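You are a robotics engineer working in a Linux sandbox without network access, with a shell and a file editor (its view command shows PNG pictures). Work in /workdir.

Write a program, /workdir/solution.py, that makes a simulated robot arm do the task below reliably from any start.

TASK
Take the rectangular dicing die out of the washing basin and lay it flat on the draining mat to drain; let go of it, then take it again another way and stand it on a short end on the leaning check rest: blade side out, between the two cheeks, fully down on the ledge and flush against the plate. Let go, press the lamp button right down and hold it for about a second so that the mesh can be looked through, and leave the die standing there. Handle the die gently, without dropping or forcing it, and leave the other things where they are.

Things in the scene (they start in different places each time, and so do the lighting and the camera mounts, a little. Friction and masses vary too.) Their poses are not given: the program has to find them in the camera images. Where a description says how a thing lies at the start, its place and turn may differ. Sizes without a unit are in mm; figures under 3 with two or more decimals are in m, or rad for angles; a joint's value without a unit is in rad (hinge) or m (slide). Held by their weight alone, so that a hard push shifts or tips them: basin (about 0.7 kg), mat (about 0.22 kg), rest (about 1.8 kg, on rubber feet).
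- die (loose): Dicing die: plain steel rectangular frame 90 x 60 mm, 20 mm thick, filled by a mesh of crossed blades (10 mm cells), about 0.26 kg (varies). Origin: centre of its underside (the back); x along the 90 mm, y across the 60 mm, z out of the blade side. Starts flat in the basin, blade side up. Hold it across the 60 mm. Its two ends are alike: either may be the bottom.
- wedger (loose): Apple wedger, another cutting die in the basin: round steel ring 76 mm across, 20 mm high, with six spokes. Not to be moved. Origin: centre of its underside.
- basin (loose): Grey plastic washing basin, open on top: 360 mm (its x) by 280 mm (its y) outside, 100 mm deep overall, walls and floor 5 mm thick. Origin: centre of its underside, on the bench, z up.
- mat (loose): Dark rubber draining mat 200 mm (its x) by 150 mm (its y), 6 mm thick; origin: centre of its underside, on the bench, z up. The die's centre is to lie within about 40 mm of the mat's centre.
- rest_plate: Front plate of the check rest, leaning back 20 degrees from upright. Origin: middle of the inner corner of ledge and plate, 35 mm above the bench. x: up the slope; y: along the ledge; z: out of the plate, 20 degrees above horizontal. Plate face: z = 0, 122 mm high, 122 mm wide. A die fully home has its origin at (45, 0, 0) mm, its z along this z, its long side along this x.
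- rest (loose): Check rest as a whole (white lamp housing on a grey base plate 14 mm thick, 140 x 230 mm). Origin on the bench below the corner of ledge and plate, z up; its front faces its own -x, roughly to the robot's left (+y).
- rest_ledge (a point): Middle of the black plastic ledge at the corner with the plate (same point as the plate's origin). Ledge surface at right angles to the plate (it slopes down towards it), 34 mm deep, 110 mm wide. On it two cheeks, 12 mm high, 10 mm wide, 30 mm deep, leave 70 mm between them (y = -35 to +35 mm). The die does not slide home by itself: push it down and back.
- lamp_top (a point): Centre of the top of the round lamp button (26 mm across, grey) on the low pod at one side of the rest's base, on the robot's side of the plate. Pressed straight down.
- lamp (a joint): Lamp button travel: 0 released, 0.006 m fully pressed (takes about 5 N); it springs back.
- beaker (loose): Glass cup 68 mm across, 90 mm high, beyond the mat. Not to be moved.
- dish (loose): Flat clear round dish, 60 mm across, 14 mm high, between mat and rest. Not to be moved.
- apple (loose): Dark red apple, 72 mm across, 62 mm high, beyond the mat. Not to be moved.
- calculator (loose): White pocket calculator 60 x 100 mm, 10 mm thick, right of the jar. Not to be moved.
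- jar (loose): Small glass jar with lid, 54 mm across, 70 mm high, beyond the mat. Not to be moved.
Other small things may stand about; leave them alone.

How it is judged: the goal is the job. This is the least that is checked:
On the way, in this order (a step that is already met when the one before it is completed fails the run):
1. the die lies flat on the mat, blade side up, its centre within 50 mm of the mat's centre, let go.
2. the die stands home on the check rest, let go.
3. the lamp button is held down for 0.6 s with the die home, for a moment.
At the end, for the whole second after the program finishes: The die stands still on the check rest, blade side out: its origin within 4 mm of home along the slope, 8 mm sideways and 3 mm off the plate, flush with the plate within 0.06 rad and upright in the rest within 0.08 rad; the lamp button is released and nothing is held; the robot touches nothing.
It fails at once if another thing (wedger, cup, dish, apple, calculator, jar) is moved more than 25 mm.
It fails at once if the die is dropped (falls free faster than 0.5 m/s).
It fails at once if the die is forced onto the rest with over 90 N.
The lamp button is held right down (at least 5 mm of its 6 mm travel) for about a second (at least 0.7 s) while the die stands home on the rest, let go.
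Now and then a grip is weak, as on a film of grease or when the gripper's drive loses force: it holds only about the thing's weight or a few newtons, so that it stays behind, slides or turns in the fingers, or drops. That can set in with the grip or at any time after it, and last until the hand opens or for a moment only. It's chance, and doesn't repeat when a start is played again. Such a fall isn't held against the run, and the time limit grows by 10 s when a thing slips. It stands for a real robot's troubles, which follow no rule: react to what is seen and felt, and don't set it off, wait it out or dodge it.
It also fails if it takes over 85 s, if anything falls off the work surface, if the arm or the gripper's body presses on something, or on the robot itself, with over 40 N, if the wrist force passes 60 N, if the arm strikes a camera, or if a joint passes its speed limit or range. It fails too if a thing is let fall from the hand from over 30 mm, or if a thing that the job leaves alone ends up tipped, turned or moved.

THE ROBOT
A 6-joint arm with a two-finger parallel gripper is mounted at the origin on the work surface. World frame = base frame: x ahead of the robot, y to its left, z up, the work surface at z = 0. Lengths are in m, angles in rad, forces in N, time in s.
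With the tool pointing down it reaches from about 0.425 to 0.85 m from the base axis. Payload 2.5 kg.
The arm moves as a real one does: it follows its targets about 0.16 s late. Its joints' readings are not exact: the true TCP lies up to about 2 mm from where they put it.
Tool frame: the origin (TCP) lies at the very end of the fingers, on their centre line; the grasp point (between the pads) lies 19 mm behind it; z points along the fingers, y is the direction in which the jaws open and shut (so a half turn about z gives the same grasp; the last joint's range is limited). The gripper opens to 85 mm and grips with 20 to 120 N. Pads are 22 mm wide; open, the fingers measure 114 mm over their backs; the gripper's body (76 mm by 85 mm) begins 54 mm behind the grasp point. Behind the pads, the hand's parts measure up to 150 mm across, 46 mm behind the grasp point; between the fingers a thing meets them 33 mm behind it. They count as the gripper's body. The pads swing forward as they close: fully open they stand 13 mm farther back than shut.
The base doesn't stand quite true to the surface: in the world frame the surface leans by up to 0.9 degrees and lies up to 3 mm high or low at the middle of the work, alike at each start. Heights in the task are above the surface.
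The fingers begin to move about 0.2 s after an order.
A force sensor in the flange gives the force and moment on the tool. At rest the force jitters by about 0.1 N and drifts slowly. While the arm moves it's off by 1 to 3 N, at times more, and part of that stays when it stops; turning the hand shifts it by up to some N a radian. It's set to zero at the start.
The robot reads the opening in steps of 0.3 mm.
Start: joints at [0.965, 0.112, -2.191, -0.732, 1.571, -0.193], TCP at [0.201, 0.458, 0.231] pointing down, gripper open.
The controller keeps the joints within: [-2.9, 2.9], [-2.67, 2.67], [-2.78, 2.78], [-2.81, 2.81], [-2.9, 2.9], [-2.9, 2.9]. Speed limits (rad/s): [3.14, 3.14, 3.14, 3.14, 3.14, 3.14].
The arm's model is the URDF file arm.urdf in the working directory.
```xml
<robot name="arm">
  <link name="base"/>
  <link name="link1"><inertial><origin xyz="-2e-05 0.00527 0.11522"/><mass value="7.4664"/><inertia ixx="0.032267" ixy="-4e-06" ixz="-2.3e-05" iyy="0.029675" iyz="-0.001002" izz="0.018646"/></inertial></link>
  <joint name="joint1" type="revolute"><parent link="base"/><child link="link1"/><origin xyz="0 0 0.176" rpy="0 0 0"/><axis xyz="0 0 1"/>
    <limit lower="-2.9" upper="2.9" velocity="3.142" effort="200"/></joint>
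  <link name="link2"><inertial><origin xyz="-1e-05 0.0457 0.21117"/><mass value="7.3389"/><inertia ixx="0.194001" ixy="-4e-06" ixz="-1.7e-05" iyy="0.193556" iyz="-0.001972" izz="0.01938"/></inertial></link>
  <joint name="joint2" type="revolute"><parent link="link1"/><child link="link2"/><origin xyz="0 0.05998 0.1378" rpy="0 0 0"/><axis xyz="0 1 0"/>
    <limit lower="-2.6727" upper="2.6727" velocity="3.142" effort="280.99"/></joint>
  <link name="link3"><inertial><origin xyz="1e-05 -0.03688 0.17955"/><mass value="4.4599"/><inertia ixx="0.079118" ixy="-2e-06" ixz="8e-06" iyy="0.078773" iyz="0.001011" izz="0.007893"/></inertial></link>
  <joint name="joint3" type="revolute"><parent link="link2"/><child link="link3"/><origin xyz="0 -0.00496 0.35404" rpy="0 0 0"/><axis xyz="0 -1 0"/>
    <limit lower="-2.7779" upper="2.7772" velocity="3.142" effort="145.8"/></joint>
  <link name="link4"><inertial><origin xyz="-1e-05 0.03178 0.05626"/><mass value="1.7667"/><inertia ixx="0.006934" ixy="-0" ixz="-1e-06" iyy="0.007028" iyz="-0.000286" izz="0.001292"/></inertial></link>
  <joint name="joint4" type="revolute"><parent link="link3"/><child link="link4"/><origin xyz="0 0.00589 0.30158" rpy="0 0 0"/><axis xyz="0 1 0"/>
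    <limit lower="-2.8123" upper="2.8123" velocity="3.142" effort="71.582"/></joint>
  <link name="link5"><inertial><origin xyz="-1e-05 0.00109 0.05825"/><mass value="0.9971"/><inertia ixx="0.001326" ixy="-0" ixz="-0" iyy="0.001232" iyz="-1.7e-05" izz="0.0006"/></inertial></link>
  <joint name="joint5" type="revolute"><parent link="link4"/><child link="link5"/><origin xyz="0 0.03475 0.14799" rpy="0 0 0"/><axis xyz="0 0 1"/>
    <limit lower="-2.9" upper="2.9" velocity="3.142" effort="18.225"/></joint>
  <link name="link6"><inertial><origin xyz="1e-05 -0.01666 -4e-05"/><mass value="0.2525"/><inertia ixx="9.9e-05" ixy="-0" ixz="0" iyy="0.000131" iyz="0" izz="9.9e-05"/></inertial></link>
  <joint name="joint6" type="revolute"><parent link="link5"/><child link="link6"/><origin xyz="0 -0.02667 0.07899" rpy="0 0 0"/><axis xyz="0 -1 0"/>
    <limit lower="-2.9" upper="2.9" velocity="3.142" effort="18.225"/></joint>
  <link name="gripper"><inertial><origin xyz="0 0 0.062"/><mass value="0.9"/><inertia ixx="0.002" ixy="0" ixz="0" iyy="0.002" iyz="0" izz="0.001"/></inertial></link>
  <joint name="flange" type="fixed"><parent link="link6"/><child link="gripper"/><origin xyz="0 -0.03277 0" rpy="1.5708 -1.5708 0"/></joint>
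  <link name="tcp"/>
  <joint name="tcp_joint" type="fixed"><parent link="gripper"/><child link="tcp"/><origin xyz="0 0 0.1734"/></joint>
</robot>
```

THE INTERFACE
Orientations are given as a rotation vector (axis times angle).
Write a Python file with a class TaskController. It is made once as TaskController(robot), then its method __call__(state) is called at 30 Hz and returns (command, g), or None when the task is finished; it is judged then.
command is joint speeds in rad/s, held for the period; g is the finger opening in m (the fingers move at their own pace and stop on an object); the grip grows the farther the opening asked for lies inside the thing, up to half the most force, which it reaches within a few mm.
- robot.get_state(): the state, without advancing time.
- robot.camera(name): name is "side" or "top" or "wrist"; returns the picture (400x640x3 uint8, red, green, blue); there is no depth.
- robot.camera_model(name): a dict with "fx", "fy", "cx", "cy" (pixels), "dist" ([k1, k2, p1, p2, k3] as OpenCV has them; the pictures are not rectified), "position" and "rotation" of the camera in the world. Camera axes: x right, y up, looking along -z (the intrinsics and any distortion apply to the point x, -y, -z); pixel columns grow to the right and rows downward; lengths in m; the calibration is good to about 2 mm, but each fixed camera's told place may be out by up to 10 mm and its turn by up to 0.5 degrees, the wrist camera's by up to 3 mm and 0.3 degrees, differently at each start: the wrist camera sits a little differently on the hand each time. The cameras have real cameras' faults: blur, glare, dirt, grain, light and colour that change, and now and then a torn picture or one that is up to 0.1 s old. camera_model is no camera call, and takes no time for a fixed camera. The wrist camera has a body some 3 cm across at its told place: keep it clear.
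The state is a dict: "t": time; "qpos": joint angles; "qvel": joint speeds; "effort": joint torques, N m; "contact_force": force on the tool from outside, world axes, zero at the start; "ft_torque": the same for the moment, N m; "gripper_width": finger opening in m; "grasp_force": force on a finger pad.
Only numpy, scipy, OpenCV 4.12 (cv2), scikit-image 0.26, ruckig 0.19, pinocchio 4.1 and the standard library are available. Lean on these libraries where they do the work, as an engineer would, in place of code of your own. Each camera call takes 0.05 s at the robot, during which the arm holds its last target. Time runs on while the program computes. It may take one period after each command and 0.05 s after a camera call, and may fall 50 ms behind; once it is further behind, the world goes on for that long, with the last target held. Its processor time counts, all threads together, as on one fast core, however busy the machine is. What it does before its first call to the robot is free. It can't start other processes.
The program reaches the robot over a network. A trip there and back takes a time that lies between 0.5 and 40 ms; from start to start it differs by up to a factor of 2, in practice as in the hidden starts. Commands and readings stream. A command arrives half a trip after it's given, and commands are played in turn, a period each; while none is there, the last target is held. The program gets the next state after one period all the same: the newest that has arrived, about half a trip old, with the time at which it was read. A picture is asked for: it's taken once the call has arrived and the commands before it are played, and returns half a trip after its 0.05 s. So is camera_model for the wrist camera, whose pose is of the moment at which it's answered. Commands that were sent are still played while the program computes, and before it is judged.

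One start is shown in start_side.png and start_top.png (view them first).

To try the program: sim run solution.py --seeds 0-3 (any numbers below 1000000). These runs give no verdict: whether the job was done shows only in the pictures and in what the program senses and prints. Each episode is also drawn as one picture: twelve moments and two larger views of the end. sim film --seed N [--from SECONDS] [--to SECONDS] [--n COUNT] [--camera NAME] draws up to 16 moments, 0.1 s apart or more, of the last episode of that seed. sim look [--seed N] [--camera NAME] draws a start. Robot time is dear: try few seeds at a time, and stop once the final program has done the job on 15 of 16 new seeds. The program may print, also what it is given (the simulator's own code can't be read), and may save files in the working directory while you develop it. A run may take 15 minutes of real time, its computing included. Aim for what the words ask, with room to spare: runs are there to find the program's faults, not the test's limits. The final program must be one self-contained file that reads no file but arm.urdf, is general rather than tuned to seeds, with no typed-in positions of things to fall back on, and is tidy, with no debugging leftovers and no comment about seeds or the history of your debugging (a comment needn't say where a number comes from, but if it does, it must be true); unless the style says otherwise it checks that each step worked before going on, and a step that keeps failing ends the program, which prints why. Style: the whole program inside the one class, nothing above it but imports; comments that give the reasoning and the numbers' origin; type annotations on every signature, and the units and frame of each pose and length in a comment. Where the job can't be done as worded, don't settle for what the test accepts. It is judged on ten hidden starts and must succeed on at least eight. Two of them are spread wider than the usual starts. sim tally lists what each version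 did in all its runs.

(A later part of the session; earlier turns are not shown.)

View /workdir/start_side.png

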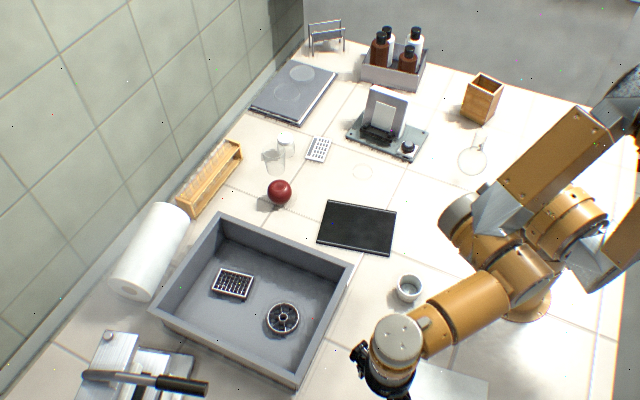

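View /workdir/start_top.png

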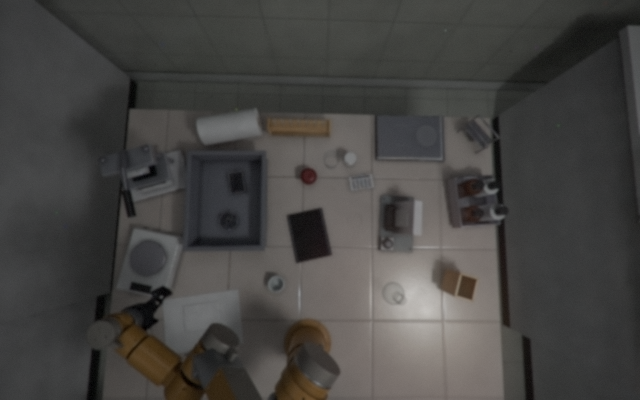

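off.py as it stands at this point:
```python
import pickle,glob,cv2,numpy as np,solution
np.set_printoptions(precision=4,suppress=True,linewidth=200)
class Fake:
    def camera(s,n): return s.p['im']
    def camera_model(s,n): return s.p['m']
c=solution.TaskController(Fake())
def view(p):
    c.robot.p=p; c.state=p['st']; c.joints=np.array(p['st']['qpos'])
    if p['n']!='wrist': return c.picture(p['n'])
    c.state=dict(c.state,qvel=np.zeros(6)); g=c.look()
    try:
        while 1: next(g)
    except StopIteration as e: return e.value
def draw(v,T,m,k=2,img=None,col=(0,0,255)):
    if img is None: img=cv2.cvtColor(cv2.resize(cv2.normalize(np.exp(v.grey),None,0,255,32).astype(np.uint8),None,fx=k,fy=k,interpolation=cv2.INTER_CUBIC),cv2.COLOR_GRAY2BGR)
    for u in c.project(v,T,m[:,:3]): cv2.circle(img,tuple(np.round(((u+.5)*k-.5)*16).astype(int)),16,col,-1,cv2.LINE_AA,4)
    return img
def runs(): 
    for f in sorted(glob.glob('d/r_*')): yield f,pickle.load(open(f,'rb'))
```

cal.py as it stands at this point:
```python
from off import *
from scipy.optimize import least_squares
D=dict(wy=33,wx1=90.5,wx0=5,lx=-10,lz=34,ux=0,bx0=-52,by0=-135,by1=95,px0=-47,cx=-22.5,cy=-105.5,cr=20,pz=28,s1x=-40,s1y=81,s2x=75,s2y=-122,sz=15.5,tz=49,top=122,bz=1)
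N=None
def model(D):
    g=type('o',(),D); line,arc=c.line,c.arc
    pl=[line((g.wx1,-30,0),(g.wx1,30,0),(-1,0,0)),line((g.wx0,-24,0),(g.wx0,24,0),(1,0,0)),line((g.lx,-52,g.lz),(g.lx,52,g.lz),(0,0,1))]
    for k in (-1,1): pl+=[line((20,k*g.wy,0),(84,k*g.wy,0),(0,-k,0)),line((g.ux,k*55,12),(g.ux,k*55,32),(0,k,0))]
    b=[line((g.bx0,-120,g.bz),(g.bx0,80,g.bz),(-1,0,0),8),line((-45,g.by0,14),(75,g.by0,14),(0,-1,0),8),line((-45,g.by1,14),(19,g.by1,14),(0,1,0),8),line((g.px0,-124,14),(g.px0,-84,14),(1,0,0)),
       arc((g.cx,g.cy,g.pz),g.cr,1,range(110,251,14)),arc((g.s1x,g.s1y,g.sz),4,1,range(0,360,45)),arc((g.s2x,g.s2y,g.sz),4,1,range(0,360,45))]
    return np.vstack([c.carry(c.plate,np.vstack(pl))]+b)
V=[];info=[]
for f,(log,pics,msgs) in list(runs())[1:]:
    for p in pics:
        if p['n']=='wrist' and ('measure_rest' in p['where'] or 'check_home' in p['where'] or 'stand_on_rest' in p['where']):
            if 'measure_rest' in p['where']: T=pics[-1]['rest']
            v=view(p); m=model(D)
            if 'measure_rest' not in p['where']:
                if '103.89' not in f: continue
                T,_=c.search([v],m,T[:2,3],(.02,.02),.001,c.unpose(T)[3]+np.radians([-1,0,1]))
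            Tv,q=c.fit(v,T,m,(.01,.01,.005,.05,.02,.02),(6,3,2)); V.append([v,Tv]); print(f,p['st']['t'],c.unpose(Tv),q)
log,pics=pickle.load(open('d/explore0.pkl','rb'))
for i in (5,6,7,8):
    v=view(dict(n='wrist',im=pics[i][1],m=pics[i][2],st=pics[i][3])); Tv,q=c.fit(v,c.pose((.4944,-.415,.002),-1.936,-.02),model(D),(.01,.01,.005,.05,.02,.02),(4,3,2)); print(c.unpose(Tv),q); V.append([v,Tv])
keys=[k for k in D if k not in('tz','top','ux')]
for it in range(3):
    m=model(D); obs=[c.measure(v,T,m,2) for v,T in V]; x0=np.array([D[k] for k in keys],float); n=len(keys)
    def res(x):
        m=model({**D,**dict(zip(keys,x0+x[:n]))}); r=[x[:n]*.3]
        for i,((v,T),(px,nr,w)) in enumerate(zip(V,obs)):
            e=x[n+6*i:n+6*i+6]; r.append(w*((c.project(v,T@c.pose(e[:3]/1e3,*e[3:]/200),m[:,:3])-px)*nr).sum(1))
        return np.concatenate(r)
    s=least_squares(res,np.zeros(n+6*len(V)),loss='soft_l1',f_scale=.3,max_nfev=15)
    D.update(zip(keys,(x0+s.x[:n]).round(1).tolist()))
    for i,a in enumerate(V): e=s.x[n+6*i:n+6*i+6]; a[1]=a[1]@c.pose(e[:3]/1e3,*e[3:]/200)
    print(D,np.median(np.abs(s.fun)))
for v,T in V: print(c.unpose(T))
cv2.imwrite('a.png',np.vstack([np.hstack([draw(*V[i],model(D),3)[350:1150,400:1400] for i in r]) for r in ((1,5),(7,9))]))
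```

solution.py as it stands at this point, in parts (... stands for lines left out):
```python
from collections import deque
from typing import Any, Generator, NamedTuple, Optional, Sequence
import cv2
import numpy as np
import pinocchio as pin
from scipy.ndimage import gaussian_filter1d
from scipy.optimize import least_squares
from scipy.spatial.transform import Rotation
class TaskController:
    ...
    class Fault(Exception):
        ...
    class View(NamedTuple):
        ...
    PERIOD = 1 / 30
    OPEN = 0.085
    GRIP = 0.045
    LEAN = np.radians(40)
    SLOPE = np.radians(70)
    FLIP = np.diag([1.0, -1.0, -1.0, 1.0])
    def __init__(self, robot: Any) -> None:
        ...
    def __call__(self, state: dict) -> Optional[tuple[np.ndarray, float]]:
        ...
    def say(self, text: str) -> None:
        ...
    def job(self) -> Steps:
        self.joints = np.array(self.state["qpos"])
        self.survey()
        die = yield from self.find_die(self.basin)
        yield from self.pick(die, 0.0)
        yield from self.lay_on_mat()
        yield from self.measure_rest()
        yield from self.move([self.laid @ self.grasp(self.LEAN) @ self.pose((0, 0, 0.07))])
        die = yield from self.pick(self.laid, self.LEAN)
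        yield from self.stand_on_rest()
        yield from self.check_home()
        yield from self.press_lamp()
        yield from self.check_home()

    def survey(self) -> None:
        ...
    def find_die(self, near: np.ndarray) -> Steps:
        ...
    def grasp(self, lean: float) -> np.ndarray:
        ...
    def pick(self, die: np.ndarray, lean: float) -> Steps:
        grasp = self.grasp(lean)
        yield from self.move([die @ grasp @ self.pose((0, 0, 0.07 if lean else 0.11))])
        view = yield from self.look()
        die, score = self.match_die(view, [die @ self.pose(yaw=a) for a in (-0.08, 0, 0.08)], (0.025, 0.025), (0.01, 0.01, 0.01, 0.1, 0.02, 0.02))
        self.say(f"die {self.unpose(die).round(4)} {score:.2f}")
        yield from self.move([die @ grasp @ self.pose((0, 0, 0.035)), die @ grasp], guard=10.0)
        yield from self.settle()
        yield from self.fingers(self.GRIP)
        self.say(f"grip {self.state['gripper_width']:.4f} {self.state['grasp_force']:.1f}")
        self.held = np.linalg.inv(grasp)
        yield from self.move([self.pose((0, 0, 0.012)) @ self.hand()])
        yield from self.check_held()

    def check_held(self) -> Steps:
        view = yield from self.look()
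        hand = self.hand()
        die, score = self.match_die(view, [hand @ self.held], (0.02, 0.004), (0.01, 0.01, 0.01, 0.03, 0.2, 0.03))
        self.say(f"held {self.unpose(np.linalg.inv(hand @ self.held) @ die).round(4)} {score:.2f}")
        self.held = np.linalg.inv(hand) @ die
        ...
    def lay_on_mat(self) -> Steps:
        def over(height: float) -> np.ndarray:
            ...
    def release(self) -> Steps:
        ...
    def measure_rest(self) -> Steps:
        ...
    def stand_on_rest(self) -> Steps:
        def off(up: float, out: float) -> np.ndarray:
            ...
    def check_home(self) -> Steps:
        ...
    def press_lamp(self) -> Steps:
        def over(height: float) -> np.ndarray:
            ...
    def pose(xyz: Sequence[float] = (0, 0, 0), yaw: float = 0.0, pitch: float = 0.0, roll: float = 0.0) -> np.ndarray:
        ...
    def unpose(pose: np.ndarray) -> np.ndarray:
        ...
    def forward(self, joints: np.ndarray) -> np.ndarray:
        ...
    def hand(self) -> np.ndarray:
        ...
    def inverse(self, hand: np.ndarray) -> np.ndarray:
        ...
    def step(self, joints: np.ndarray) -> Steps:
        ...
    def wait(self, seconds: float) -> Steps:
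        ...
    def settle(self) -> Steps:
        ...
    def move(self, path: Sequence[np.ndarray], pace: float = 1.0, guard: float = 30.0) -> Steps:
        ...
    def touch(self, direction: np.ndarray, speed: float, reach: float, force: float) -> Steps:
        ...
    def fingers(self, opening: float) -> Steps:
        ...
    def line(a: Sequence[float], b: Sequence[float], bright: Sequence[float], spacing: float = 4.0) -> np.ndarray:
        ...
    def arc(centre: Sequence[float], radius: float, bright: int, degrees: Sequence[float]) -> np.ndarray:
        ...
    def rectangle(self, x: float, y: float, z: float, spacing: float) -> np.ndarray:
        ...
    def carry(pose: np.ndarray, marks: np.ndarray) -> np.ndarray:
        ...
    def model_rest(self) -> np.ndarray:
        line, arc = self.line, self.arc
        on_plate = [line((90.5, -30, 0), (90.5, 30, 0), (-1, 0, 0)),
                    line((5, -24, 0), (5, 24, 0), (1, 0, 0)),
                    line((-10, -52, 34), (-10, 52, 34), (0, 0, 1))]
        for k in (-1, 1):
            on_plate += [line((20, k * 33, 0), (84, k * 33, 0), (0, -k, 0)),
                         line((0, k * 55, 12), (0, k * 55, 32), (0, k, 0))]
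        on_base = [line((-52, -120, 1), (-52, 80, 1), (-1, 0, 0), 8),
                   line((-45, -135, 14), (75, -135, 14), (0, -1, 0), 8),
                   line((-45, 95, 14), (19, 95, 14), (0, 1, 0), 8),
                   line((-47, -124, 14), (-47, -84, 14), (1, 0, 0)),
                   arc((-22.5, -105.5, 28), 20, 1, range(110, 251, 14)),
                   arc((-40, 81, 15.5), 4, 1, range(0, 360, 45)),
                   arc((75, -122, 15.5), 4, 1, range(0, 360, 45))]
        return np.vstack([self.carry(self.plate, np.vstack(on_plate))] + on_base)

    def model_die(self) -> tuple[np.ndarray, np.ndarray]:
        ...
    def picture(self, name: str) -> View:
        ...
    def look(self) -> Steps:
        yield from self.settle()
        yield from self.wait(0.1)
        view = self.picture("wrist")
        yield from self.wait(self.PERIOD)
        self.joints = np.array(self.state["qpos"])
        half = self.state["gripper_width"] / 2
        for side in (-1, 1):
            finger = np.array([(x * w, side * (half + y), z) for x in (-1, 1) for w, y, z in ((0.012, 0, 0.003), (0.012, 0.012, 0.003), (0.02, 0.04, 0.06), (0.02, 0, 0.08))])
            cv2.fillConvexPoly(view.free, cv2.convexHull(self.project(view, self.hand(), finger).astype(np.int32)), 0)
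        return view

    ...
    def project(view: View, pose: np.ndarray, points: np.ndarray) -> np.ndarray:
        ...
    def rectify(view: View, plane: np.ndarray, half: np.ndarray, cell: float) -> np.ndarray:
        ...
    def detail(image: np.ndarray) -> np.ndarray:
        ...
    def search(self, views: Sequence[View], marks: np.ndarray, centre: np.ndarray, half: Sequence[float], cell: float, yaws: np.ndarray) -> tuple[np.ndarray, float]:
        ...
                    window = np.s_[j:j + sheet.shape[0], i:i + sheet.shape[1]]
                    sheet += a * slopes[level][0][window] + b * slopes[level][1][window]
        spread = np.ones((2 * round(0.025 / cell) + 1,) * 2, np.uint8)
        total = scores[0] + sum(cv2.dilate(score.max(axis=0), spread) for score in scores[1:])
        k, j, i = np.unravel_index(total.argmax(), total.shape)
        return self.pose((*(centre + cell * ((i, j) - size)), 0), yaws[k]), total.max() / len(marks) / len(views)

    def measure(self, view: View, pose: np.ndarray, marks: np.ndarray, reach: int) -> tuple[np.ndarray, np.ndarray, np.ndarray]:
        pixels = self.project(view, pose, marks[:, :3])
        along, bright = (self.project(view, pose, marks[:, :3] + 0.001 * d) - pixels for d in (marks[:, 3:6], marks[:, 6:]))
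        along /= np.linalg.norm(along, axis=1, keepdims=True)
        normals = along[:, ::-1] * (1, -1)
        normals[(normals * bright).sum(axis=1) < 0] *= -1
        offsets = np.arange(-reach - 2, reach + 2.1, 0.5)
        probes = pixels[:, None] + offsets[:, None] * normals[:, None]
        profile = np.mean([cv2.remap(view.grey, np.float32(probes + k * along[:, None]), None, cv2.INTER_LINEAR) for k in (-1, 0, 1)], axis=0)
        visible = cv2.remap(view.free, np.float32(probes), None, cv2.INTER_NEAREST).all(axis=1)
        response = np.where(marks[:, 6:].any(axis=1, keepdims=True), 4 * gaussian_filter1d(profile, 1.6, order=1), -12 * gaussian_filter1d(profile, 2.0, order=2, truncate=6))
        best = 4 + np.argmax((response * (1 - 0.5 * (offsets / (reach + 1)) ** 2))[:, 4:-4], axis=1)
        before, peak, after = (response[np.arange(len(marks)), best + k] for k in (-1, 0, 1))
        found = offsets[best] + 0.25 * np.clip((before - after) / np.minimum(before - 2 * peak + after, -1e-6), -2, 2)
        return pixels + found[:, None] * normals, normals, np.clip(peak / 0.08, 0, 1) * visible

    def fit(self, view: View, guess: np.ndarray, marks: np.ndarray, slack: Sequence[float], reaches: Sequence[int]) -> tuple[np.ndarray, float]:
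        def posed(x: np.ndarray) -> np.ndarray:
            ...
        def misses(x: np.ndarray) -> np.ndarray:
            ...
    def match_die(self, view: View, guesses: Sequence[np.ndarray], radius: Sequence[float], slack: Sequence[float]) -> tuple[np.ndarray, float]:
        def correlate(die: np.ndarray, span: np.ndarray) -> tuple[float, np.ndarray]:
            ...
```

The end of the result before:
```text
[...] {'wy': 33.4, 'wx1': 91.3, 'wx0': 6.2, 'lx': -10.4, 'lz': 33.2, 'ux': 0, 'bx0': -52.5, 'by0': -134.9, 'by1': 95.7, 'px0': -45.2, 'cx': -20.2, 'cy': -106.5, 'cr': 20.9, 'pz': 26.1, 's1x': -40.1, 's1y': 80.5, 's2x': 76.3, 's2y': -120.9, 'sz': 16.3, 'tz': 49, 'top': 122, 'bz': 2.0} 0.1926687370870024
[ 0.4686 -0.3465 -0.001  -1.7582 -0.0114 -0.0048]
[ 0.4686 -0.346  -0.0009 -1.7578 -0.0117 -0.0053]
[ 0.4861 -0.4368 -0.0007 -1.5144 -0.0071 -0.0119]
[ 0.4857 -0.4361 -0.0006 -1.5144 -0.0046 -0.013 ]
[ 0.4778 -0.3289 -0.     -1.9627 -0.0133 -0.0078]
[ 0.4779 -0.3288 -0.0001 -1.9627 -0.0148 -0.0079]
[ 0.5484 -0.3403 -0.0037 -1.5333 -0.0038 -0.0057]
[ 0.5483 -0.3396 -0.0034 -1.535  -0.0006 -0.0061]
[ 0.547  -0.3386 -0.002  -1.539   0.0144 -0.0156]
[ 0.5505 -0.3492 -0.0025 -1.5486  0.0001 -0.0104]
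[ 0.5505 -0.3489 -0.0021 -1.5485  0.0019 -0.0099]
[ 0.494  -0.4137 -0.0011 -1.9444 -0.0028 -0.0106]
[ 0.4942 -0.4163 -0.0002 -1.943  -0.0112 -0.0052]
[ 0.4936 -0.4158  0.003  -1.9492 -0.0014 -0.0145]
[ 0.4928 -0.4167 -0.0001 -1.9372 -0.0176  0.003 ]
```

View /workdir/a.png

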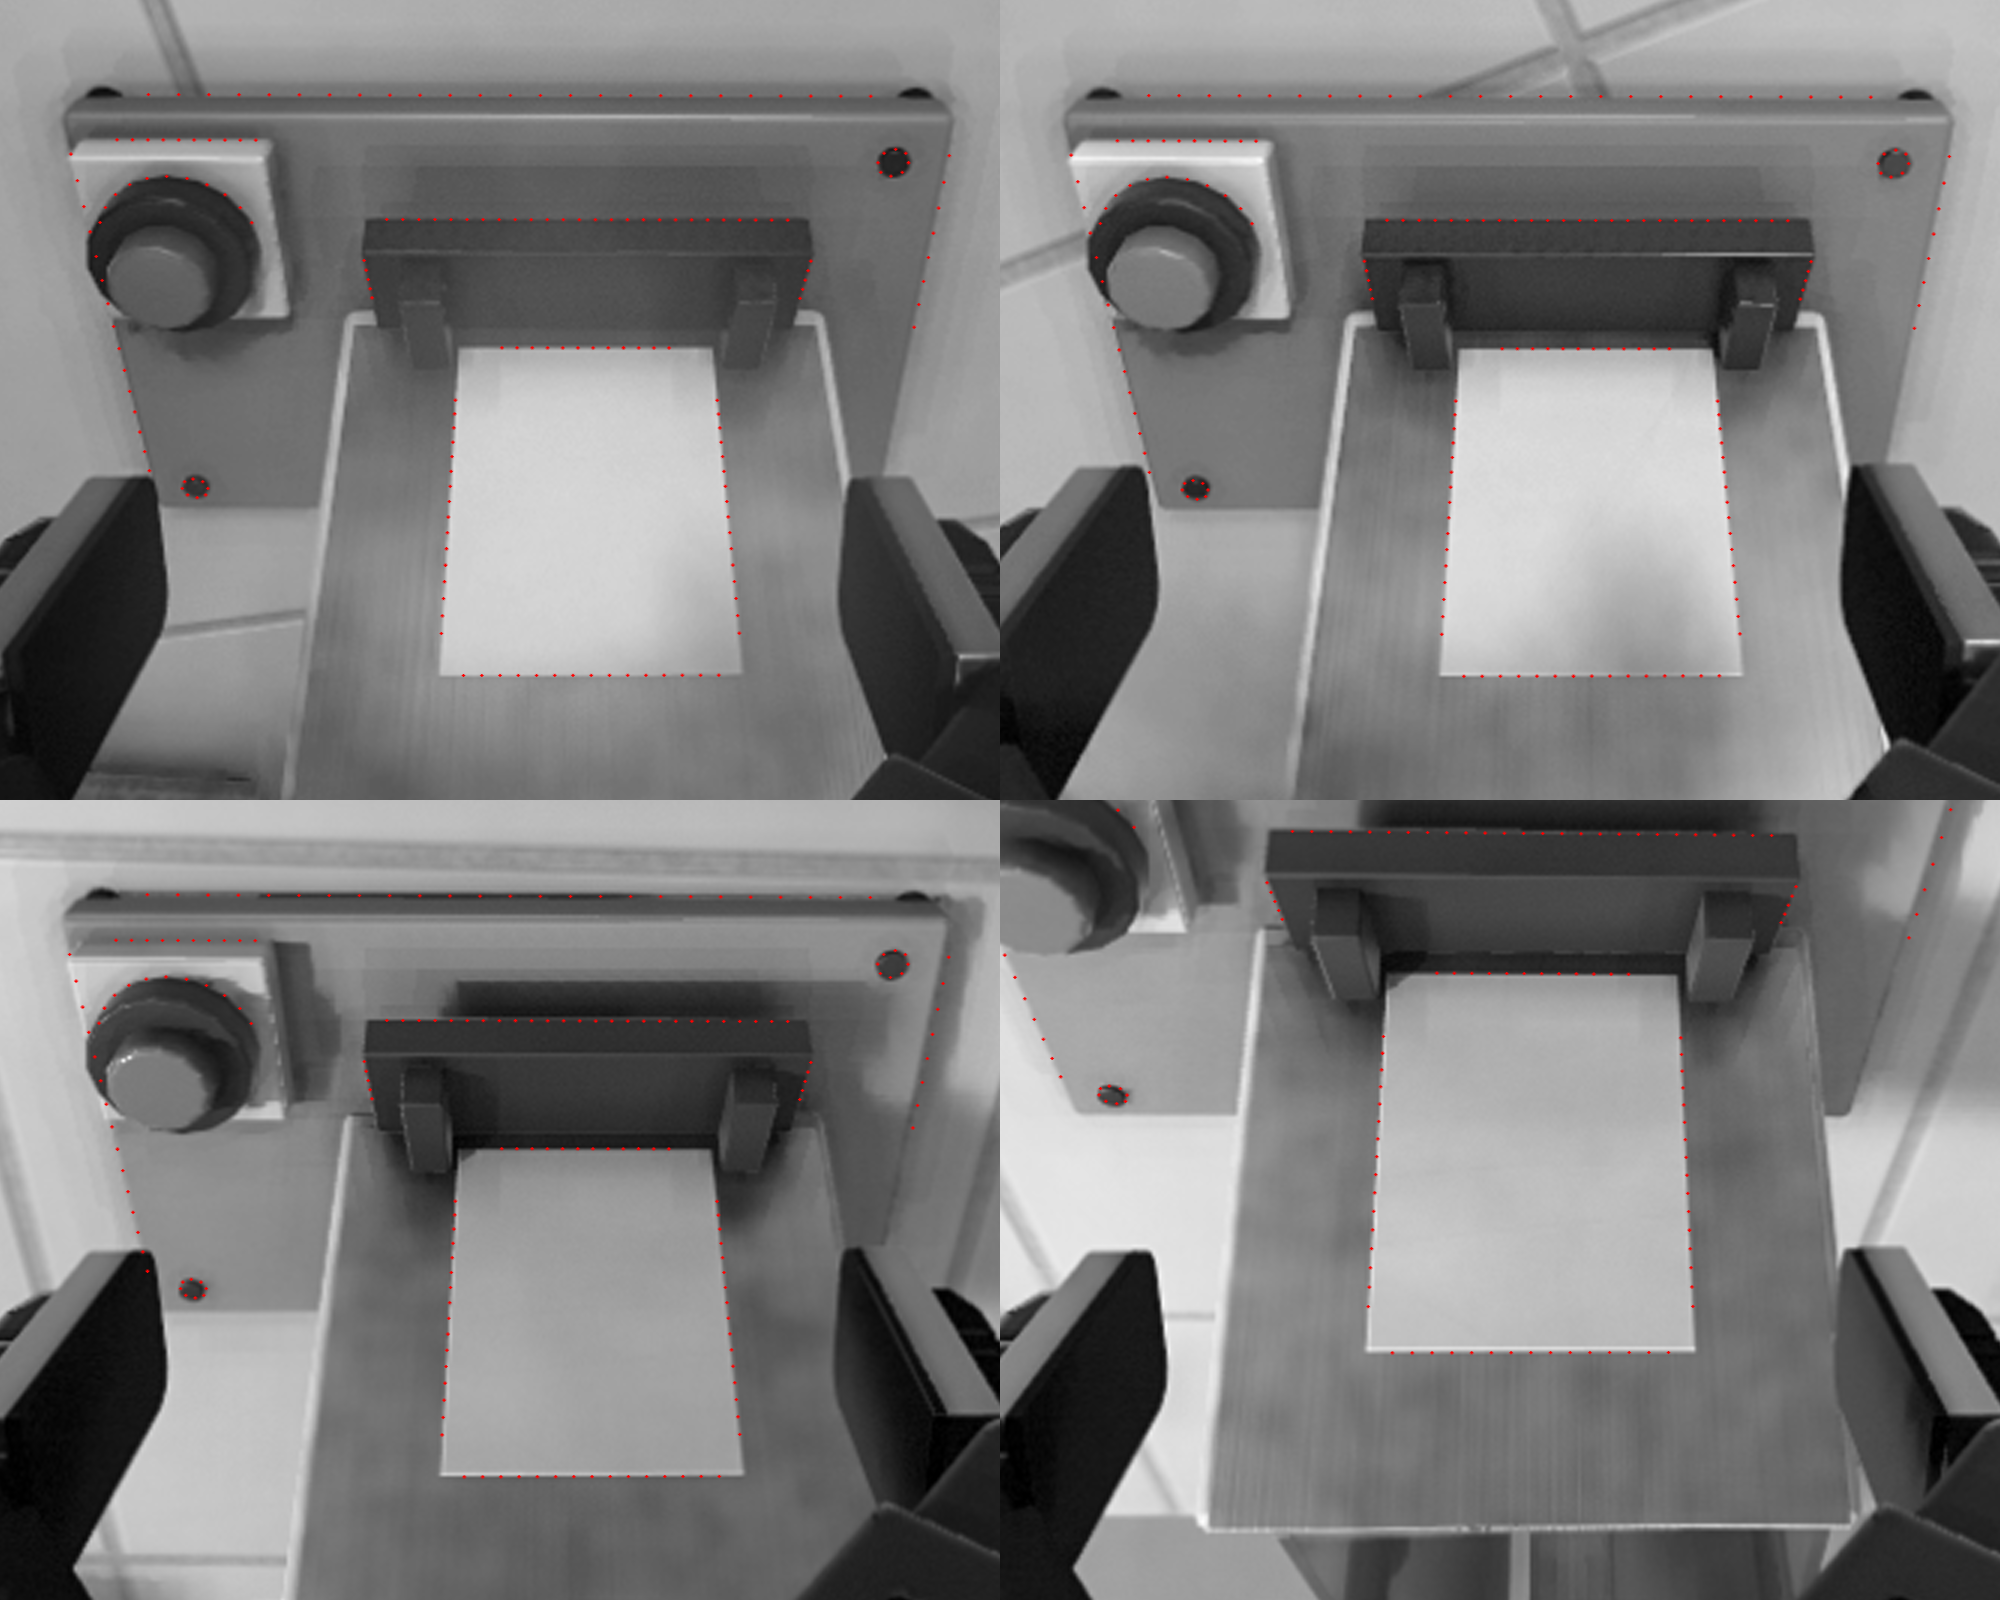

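```bash
cd /workdir; python3 - <<'E'
s=open('solution.py').read()
a=s.index("    def measure(self"); 
s=s[:a]+'''    def measure(self, view: View, pose: np.ndarray, marks: np.ndarray, reach: int) -> tuple[np.ndarray, np.ndarray, np.ndarray, np.ndarray]:
        pixels = self.project(view, pose, marks[:, :3])
        along, bright = (self.project(view, pose, marks[:, :3] + 0.001 * d) - pixels for d in (marks[:, 3:6], marks[:, 6:]))
        along /= np.linalg.norm(along, axis=1, keepdims=True)
        normals = along[:, ::-1] * (1, -1)
        normals[(normals * bright).sum(axis=1) < 0] *= -1
        offsets = np.arange(-reach - 3, reach + 3.1, 0.5)
        probes = pixels[:, None] + offsets[:, None] * normals[:, None]
        profile = np.mean([cv2.remap(view.grey, np.float32(probes + k * along[:, None]), None, cv2.INTER_LINEAR) for k in (-1, 0, 1)], axis=0)
        visible = cv2.remap(view.free, np.float32(probes), None, cv2.INTER_NEAREST).all(axis=1)
        profile = gaussian_filter1d(profile, 1.3)
        edge = np.roll(profile, -2, axis=1) - np.roll(profile, 2, axis=1)
        ridge = profile - np.maximum(np.roll(profile, -5, axis=1), np.roll(profile, 5, axis=1))
        is_edge = marks[:, 6:].any(axis=1, keepdims=True)
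        response = np.where(is_edge, edge, -2 * np.gradient(edge, axis=1))
        strength = np.where(is_edge, edge, ridge)
        best = 6 + np.argmax((response * (1 - 0.5 * (offsets / (reach + 1)) ** 2))[:, 6:-6], axis=1)
        rows = np.arange(len(marks))
        before, peak, after = (response[rows, best + k] for k in (-1, 0, 1))
        found = offsets[best] + 0.25 * np.clip((before - after) / np.minimum(before - 2 * peak + after, -1e-6), -2, 2)
        return pixels + found[:, None] * normals, normals, np.clip(strength[rows, best] / 0.08, 0, 1) * visible, visible

    def fit(self, view: View, guess: np.ndarray, marks: np.ndarray, slack: Sequence[float], reaches: Sequence[int]) -> tuple[np.ndarray, float]:
        def posed(x: np.ndarray) -> np.ndarray:
            change = x * slack
            return guess @ self.pose(change[:3], *change[3:])

        def misses(x: np.ndarray) -> np.ndarray:
            return ((self.project(view, posed(x), marks[:, :3]) - pixels) * normals).sum(axis=1)

        x = np.zeros(6)
        for reach in reaches:
            pixels, normals, weights, visible = self.measure(view, posed(x), marks, reach)
            x = least_squares(lambda x: np.r_[weights * misses(x), 0.5 * x], x, loss="soft_l1", f_scale=reach / 6, max_nfev=15, ftol=1e-3).x
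        seen = (np.abs(misses(x)) < 1) & (weights > 0.3)
        return posed(x), float(np.mean(seen - 0.5 * (visible & ~seen)))

    def match_die(self, view: View, guesses: Sequence[np.ndarray], radius: Sequence[float], slack: Sequence[float]) -> tuple[np.ndarray, float]:
        span = np.round(np.multiply(radius, 1000)).astype(int)
        peaks = []
        for guess in guesses:
            face = self.rectify(view, guess @ self.pose((0, 0, 0.02)), np.array([44, 29]) + span, 0.001)
            _, likeness, _, at = cv2.minMaxLoc(cv2.matchTemplate(self.detail(face), self.die_template, cv2.TM_CCOEFF_NORMED))
            peaks.append((likeness, guess @ self.pose((*(np.subtract(at, span) / 1000), 0))))
        starts = [guesses[0]] + [die for _, die in sorted(peaks, key=lambda peak: -peak[0])[:4]]
        best = max((self.fit(view, die, self.die_marks, slack, (3, 2, 2)) for die in starts), key=lambda f: f[1])
        shifts = [(x, y, 0) for x, y in ((0.01025, 0), (-0.01025, 0), (0, 0.0104), (0, -0.0104)) if y == 0 or radius[1] > 0.005]
        for _ in range(3):
            other = max((self.fit(view, best[0] @ self.pose(shift), self.die_marks, slack, (2,)) for shift in shifts), key=lambda f: f[1])
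            if other[1] <= best[1]:
                break
            best = other
        return best
'''
s=s.replace("        half = self.state[\"gripper_width\"] / 2\n","        view.free[378:] = 0\n        half = self.state[\"gripper_width\"] / 2\n")
s=s.replace("""line((90.5, -30, 0), (90.5, 30, 0)""","line((91, -30, 0), (91, 30, 0)").replace("line((5, -24, 0), (5, 24, 0)","line((6, -24, 0), (6, 24, 0)").replace("(-10, -52, 34), (-10, 52, 34)","(-10, -52, 33.5), (-10, 52, 33.5)").replace("k * 33,","k * 33.2,").replace("line((-45, -135, 14)","line((25, -135, 14)").replace("(-52, -120, 1), (-52, 80, 1)","(-52, -112, 1.5), (-52, 72, 1.5)").replace("(-47, -124, 14), (-47, -84, 14)","(-45, -124, 14), (-45, -84, 14)").replace("arc((-22.5, -105.5, 28), 20,","arc((-20.5, -106, 26), 20.7,").replace("(-40, 81, 15.5)","(-40, 80.5, 16)").replace("(75, -122, 15.5)","(76, -120.5, 16)")
open('solution.py','w').write(s)
E
cat > t6.py <<'E'
from off import *
import time
for f,(log,pics,msgs) in list(runs())[1:]:
    print(f)
    for p in pics:
        if p['n']!='wrist': continue
        v=view(p); w=p['where']; t=time.time()
        if 'check_held' in w:
            second=p['st']['t']>15
            g=c.hand()@np.linalg.inv(c.grasp(c.LEAN*second))
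            gs=[g@c.pose((0,0,z),pitch=a) for z in (0,-.005,-.01) for a in (0,-.15,.15,-.3,.3)]
            d,sc=c.match_die(v,gs,(.02,.004),(.01,.005,.01,.01,.1,.01))
            sh=[round(c.fit(v,d@c.pose(s),c.die_marks,(.01,.005,.01,.01,.1,.01),(2,))[1],2) for s in ((.01025,0,0),(-.01025,0,0),(0,.0104,0),(0,-.0104,0))]
            print(' held',c.unpose(np.linalg.inv(g)@d),round(sc,2),sh,round(time.time()-t,2))
        if 'check_home' in w:
            m=c.rest_marks; T=p['rest']; T,a=c.search([v],m,T[:2,3],(.02,.02),.001,c.unpose(T)[3]+np.radians([-1,0,1])); T,b=c.fit(v,T,m,(.01,.01,.005,.05,.01,.01),(5,3,2))
            g=T@c.home
            gs=[g@c.pose((0,0,z),pitch=-a) for z,a in ((0,0),(.004,.09),(.008,.18),(.012,.27))]
            d,sc=c.match_die(v,gs,(.015,.015),(.01,.01,.01,.05,.05,.02))
            sh=[round(c.fit(v,d@c.pose(s),c.die_marks,(.01,.005,.01,.01,.1,.01),(2,))[1],2) for s in ((.01025,0,0),(-.01025,0,0),(0,.0104,0),(0,-.0104,0))]
            print(' home',c.unpose(np.linalg.inv(g)@d),round(sc,2),sh,'rest',c.unpose(np.linalg.inv(p['rest'])@T),round(a,2),round(b,2))
E
python3 t6.py
```

```text
d/r_1799218080.50.pkl
 held [ 0.0002 -0.0012  0.0005  0.0031  0.0016 -0.0009] 0.84 [0.78, 0.71, 0.6, 0.62] 0.2
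 held [ 0.0002 -0.0009 -0.0003  0.0037  0.0037  0.0027] 0.87 [0.8, 0.73, 0.63, 0.63] 0.18
 held [ 0.0008 -0.0011  0.0005 -0.0028  0.0092  0.0001] 0.87 [0.8, 0.73, 0.62, 0.63] 0.17
 held [ 0.0001 -0.0011  0.0014 -0.0019  0.027   0.0006] 0.72 [0.65, 0.59, 0.5, 0.56] 0.19
 home [-0.003  -0.0019  0.0013 -0.0004 -0.0113 -0.0056] 0.59 [0.5, 0.45, 0.42, 0.31] rest [ 0.0038 -0.0004 -0.0007 -0.0027  0.0031 -0.0011] 0.66 0.7
 home [-0.0033 -0.0021  0.0015 -0.0011 -0.0039 -0.0156] 0.51 [0.4, 0.37, 0.36, 0.35] rest [ 0.004  -0.0005 -0.0008 -0.0026  0.0017 -0.001 ] 0.65 0.64
d/r_1799218080.66.pkl
 held [-0.0011  0.0013 -0.0014  0.0005  0.0041 -0.0005] 0.87 [0.8, 0.73, 0.63, 0.62] 0.18
 held [-0.0007  0.0015 -0.0016  0.0004  0.0005  0.002 ] 0.87 [0.8, 0.73, 0.63, 0.61] 0.17
 held [0.0001 0.0015 0.0005 0.0043 0.0162 0.0035] 0.85 [0.79, 0.72, 0.63, 0.61] 0.18
 held [ 0.0004  0.0012  0.0003  0.0008 -0.0028 -0.0116] 0.56 [0.5, 0.42, 0.38, 0.37] 0.21
 home [-0.0019 -0.0005  0.      0.0022  0.0118  0.0075] 0.64 [0.56, 0.54, 0.47, 0.38] rest [ 0.0075  0.0004  0.0009 -0.0126  0.0053 -0.0035] 0.54 0.89
 home [-0.0018 -0.0007 -0.0001  0.0002  0.0123  0.0012] 0.69 [0.64, 0.6, 0.47, 0.45] rest [ 0.0069  0.0002  0.0009 -0.0127  0.0092 -0.0041] 0.5 0.8
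d/r_1799218083.55.pkl
 held [-0.0003 -0.0009 -0.0001  0.0003 -0.0022  0.0005] 0.85 [0.79, 0.72, 0.62, 0.62] 0.18
 held [-0.0003 -0.0005 -0.0007 -0.0011 -0.0015  0.006 ] 0.83 [0.75, 0.69, 0.59, 0.6] 0.17
 held [ 0.0004 -0.0009  0.0009 -0.0001  0.0171  0.0011] 0.85 [0.78, 0.71, 0.62, 0.6] 0.27
 held [ 0.0004 -0.0009  0.0007  0.0013  0.0111 -0.0042] 0.68 [0.59, 0.54, 0.46, 0.48] 0.18
 home [-0.003  -0.0015  0.0003  0.0005 -0.0169  0.0044] 0.71 [0.51, 0.57, 0.47, 0.41] rest [ 0.0008 -0.0009 -0.0016 -0.0051 -0.0007 -0.0025] 0.62 0.64
 home [-0.0032 -0.0016  0.0009 -0.0007 -0.0192  0.0049] 0.71 [0.62, 0.55, 0.44, 0.43] rest [ 0.0009 -0.0012 -0.002  -0.0051  0.0012 -0.004 ] 0.65 0.6
d/r_1799218103.89.pkl
 held [-0.0012 -0.0008 -0.0016  0.0003  0.0051  0.007 ] 0.83 [0.75, 0.72, 0.59, 0.59] 0.22
 held [-0.0009 -0.0005 -0.0018  0.0052  0.0027 -0.0011] 0.79 [0.72, 0.69, 0.55, 0.54] 0.19
 held [-0.0033 -0.0007 -0.0102  0.0022  0.0273 -0.0008] 0.76 [0.7, 0.63, 0.53, 0.55] 0.19
 held [-0.0322  0.0009  0.0074  0.0009 -0.0263  0.    ] -0.19 [-0.25, -0.14, -0.15, -0.17] 0.19
 home [-0.0183  0.0006  0.0109 -0.0012 -0.0097 -0.0003] -0.39 [-0.49, -0.39, -0.4, -0.4] rest [ 0.0092  0.0014 -0.0002 -0.015   0.0093 -0.0099] 0.6 0.49
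 home [-0.0284  0.0008  0.01   -0.0015 -0.0074 -0.0002] -0.42 [-0.43, -0.43, -0.43, -0.44] rest [ 0.0091  0.0014  0.0001 -0.0173  0.0116 -0.0101] 0.6 0.56
```

```bash
cd /workdir; cat > t7.py <<'E'
from off import *
ims=[]
for f,(log,pics,msgs) in list(runs())[1:4:2]:
    p=pics[11]; v=view(p)
    m=c.rest_marks; T=p['rest']; T,a=c.search([v],m,T[:2,3],(.02,.02),.001,c.unpose(T)[3]+np.radians([-1,0,1])); T,b=c.fit(v,T,m,(.01,.01,.005,.05,.01,.01),(5,3,2))
    g=T@c.home; d,sc=c.match_die(v,[g],(.015,.015),(.01,.01,.01,.05,.05,.02))
    im=draw(v,d,c.rectangle(45,30,20,4),5); L=lambda a,b:c.line(a,b,(0,0,0),2)
    ex=np.vstack([L((0,-55,34),(0,55,34)),L((-10,-55,34),(-10,55,34)),L((122,-61,0),(122,61,0)),L((0,-61,0),(122,-61,0)),L((0,61,0),(122,61,0))]+[L((x,k*35,z),(x,k*45,z)) for k in (-1,1) for x,z in ((12,0),(12,30),(0,30))])
    im=draw(v,T@c.plate,ex,5,im,(0,255,0)); ims.append(im[550:1900,1050:2050])
cv2.imwrite('a.png',np.hstack(ims))
E
python3 t7.py
```

View /workdir/a.png

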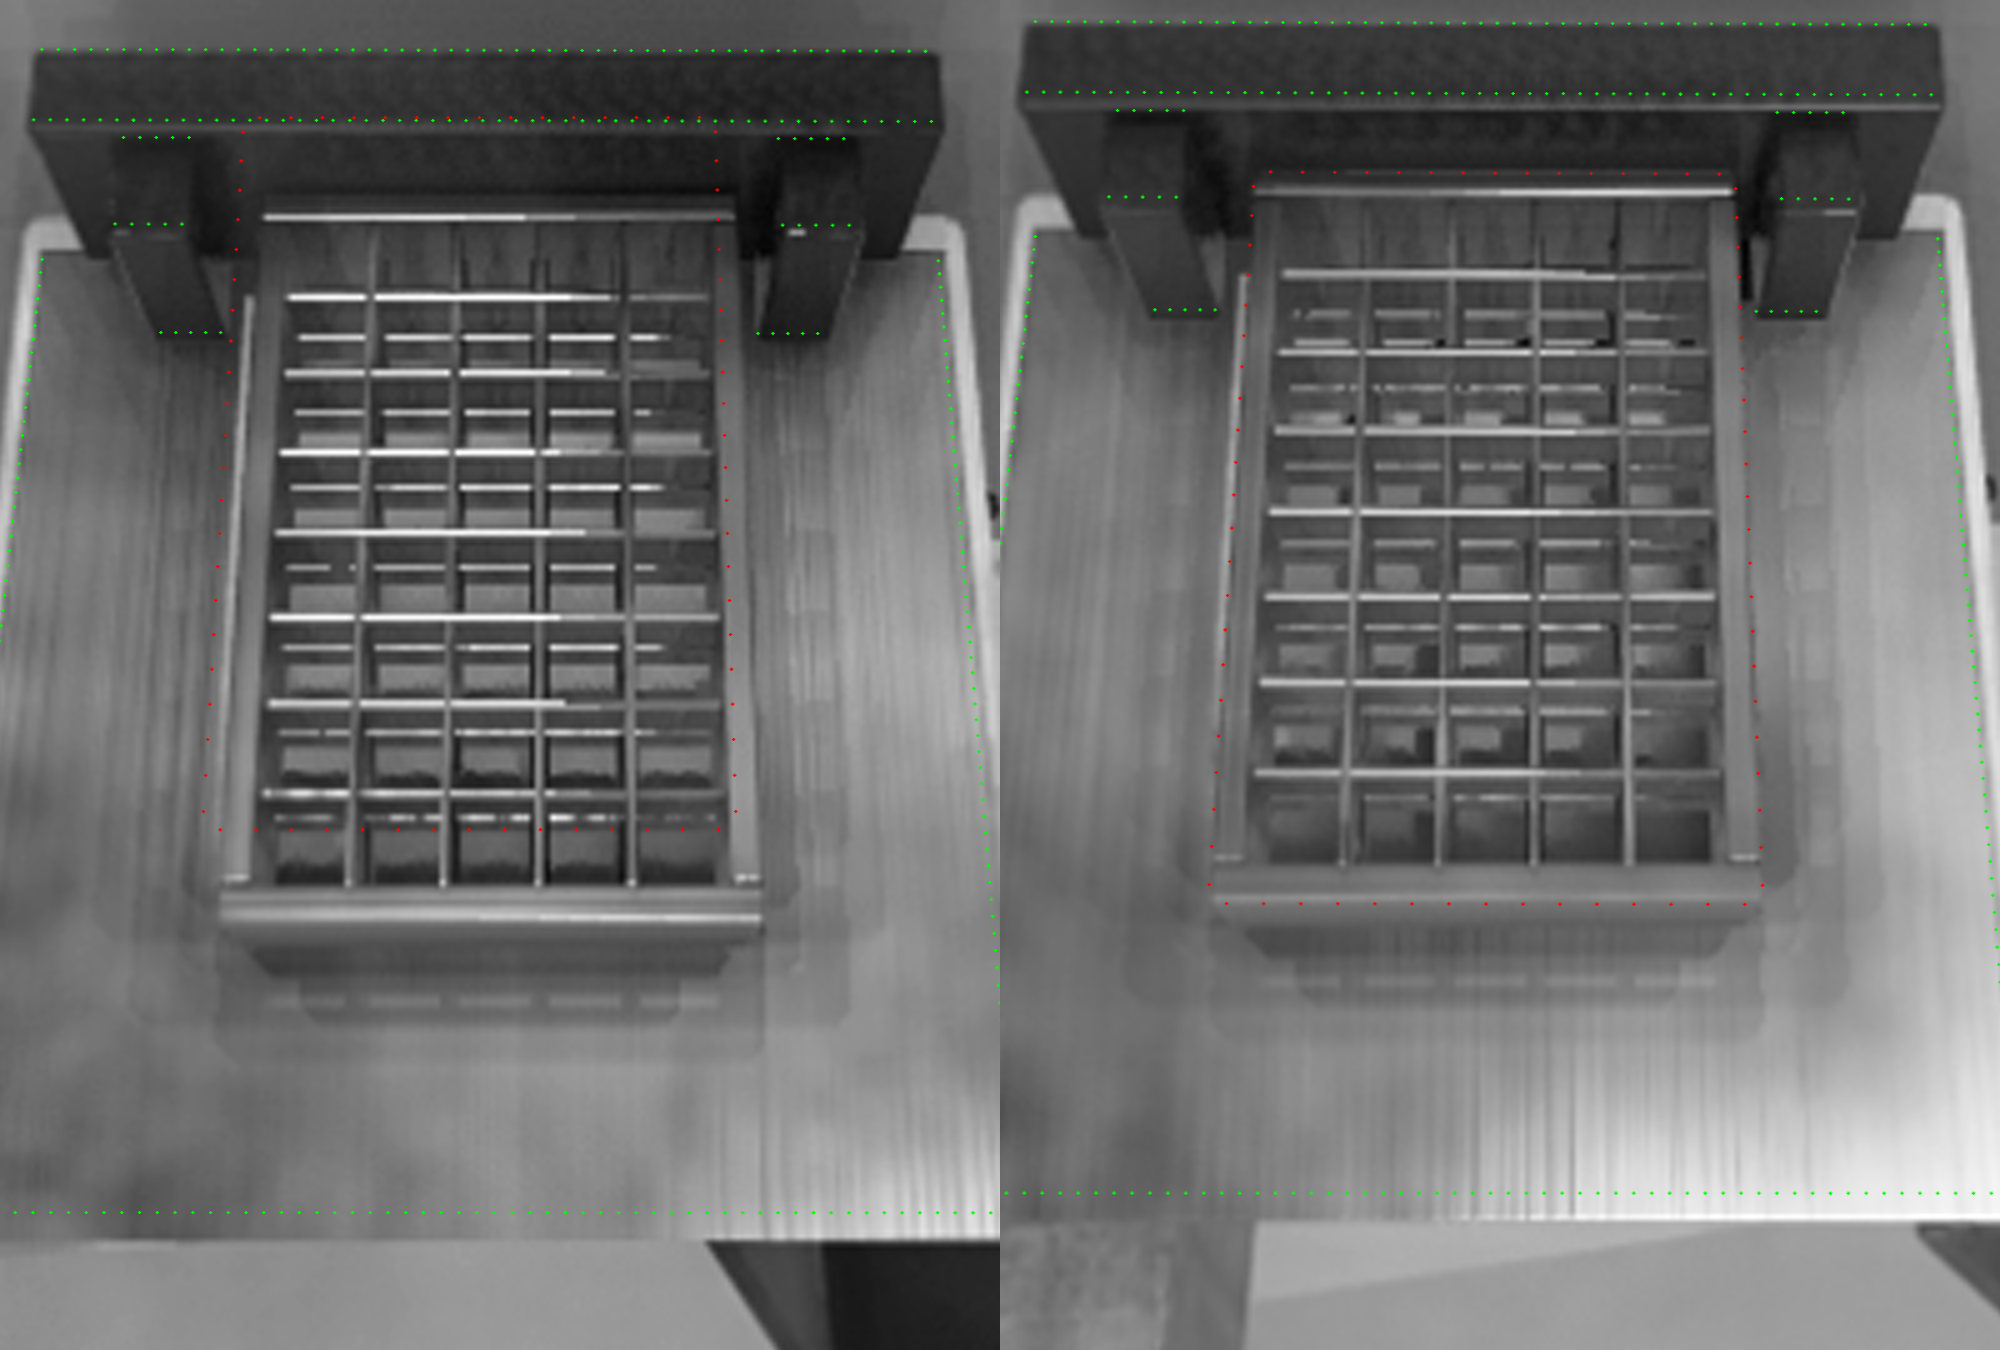

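```bash
cd /workdir; sed -i 's/^D=dict.*/D=dict(wy=33,wx1=88.5,wx0=4,lx=-12,lz=34,ux=0,bx0=-53,by0=-135,by1=95,px0=-46,cx=-21,cy=-106,cr=20.7,pz=24.5,s1x=-41,s1y=80.5,s2x=75,s2y=-120.5,sz=14.5,tz=49,top=122,bz=0,ez=12.5)/; s/line((-45,g.by0,14),(75,g.by0,14)/line((25,g.by0,g.ez),(75,g.by0,g.ez)/; s/(-45,g.by1,14),(19,g.by1,14)/(-45,g.by1,g.ez),(19,g.by1,g.ez)/; s/not in(.tz.,.top.,.ux.)/not in("tz","top","ux","lx","lz","wx0","bz","ez","pz")/; s/(px,nr,w))/(px,nr,w,_))/' cal.py; python3 cal.py | tail -16
```

```text
{'wy': 33.7, 'wx1': 90.4, 'wx0': 4, 'lx': -12, 'lz': 34, 'ux': 0, 'bx0': -54.3, 'by0': -136.0, 'by1': 96.5, 'px0': -47.7, 'cx': -21.4, 'cy': -107.6, 'cr': 21.1, 'pz': 24.5, 's1x': -41.5, 's1y': 81.4, 's2x': 74.7, 's2y': -121.8, 'sz': 14.6, 'tz': 49, 'top': 122, 'bz': 0, 'ez': 12.5} 0.2036368639194222
[ 0.4681 -0.3497 -0.0017 -1.7574 -0.0228 -0.0041]
[ 0.4681 -0.3492 -0.0015 -1.7567 -0.0233 -0.0046]
[ 0.4864 -0.4403 -0.0015 -1.5138 -0.0181 -0.0114]
[ 0.486  -0.4393 -0.0014 -1.5131 -0.0143 -0.0117]
[ 0.4766 -0.3317 -0.0007 -1.9615 -0.0245 -0.0071]
[ 0.4768 -0.3318 -0.0007 -1.9617 -0.0256 -0.0075]
[ 0.5485 -0.3435 -0.0045 -1.5326 -0.013  -0.0058]
[ 0.5485 -0.3428 -0.0042 -1.5337 -0.0093 -0.0058]
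[ 0.5471 -0.3417 -0.002  -1.5366  0.0021 -0.0121]
[ 0.5505 -0.3521 -0.0027 -1.5443 -0.0075 -0.0096]
[ 0.5506 -0.3522 -0.0025 -1.5475 -0.0077 -0.0091]
[ 0.494  -0.4158 -0.0032 -1.939  -0.0096 -0.0059]
[ 0.4935 -0.4195 -0.0011 -1.9433 -0.0217 -0.0091]
[ 0.4933 -0.4197  0.0031 -1.9561 -0.0064 -0.018 ]
[ 0.4919 -0.4204 -0.001  -1.9353 -0.0328  0.0053]
```

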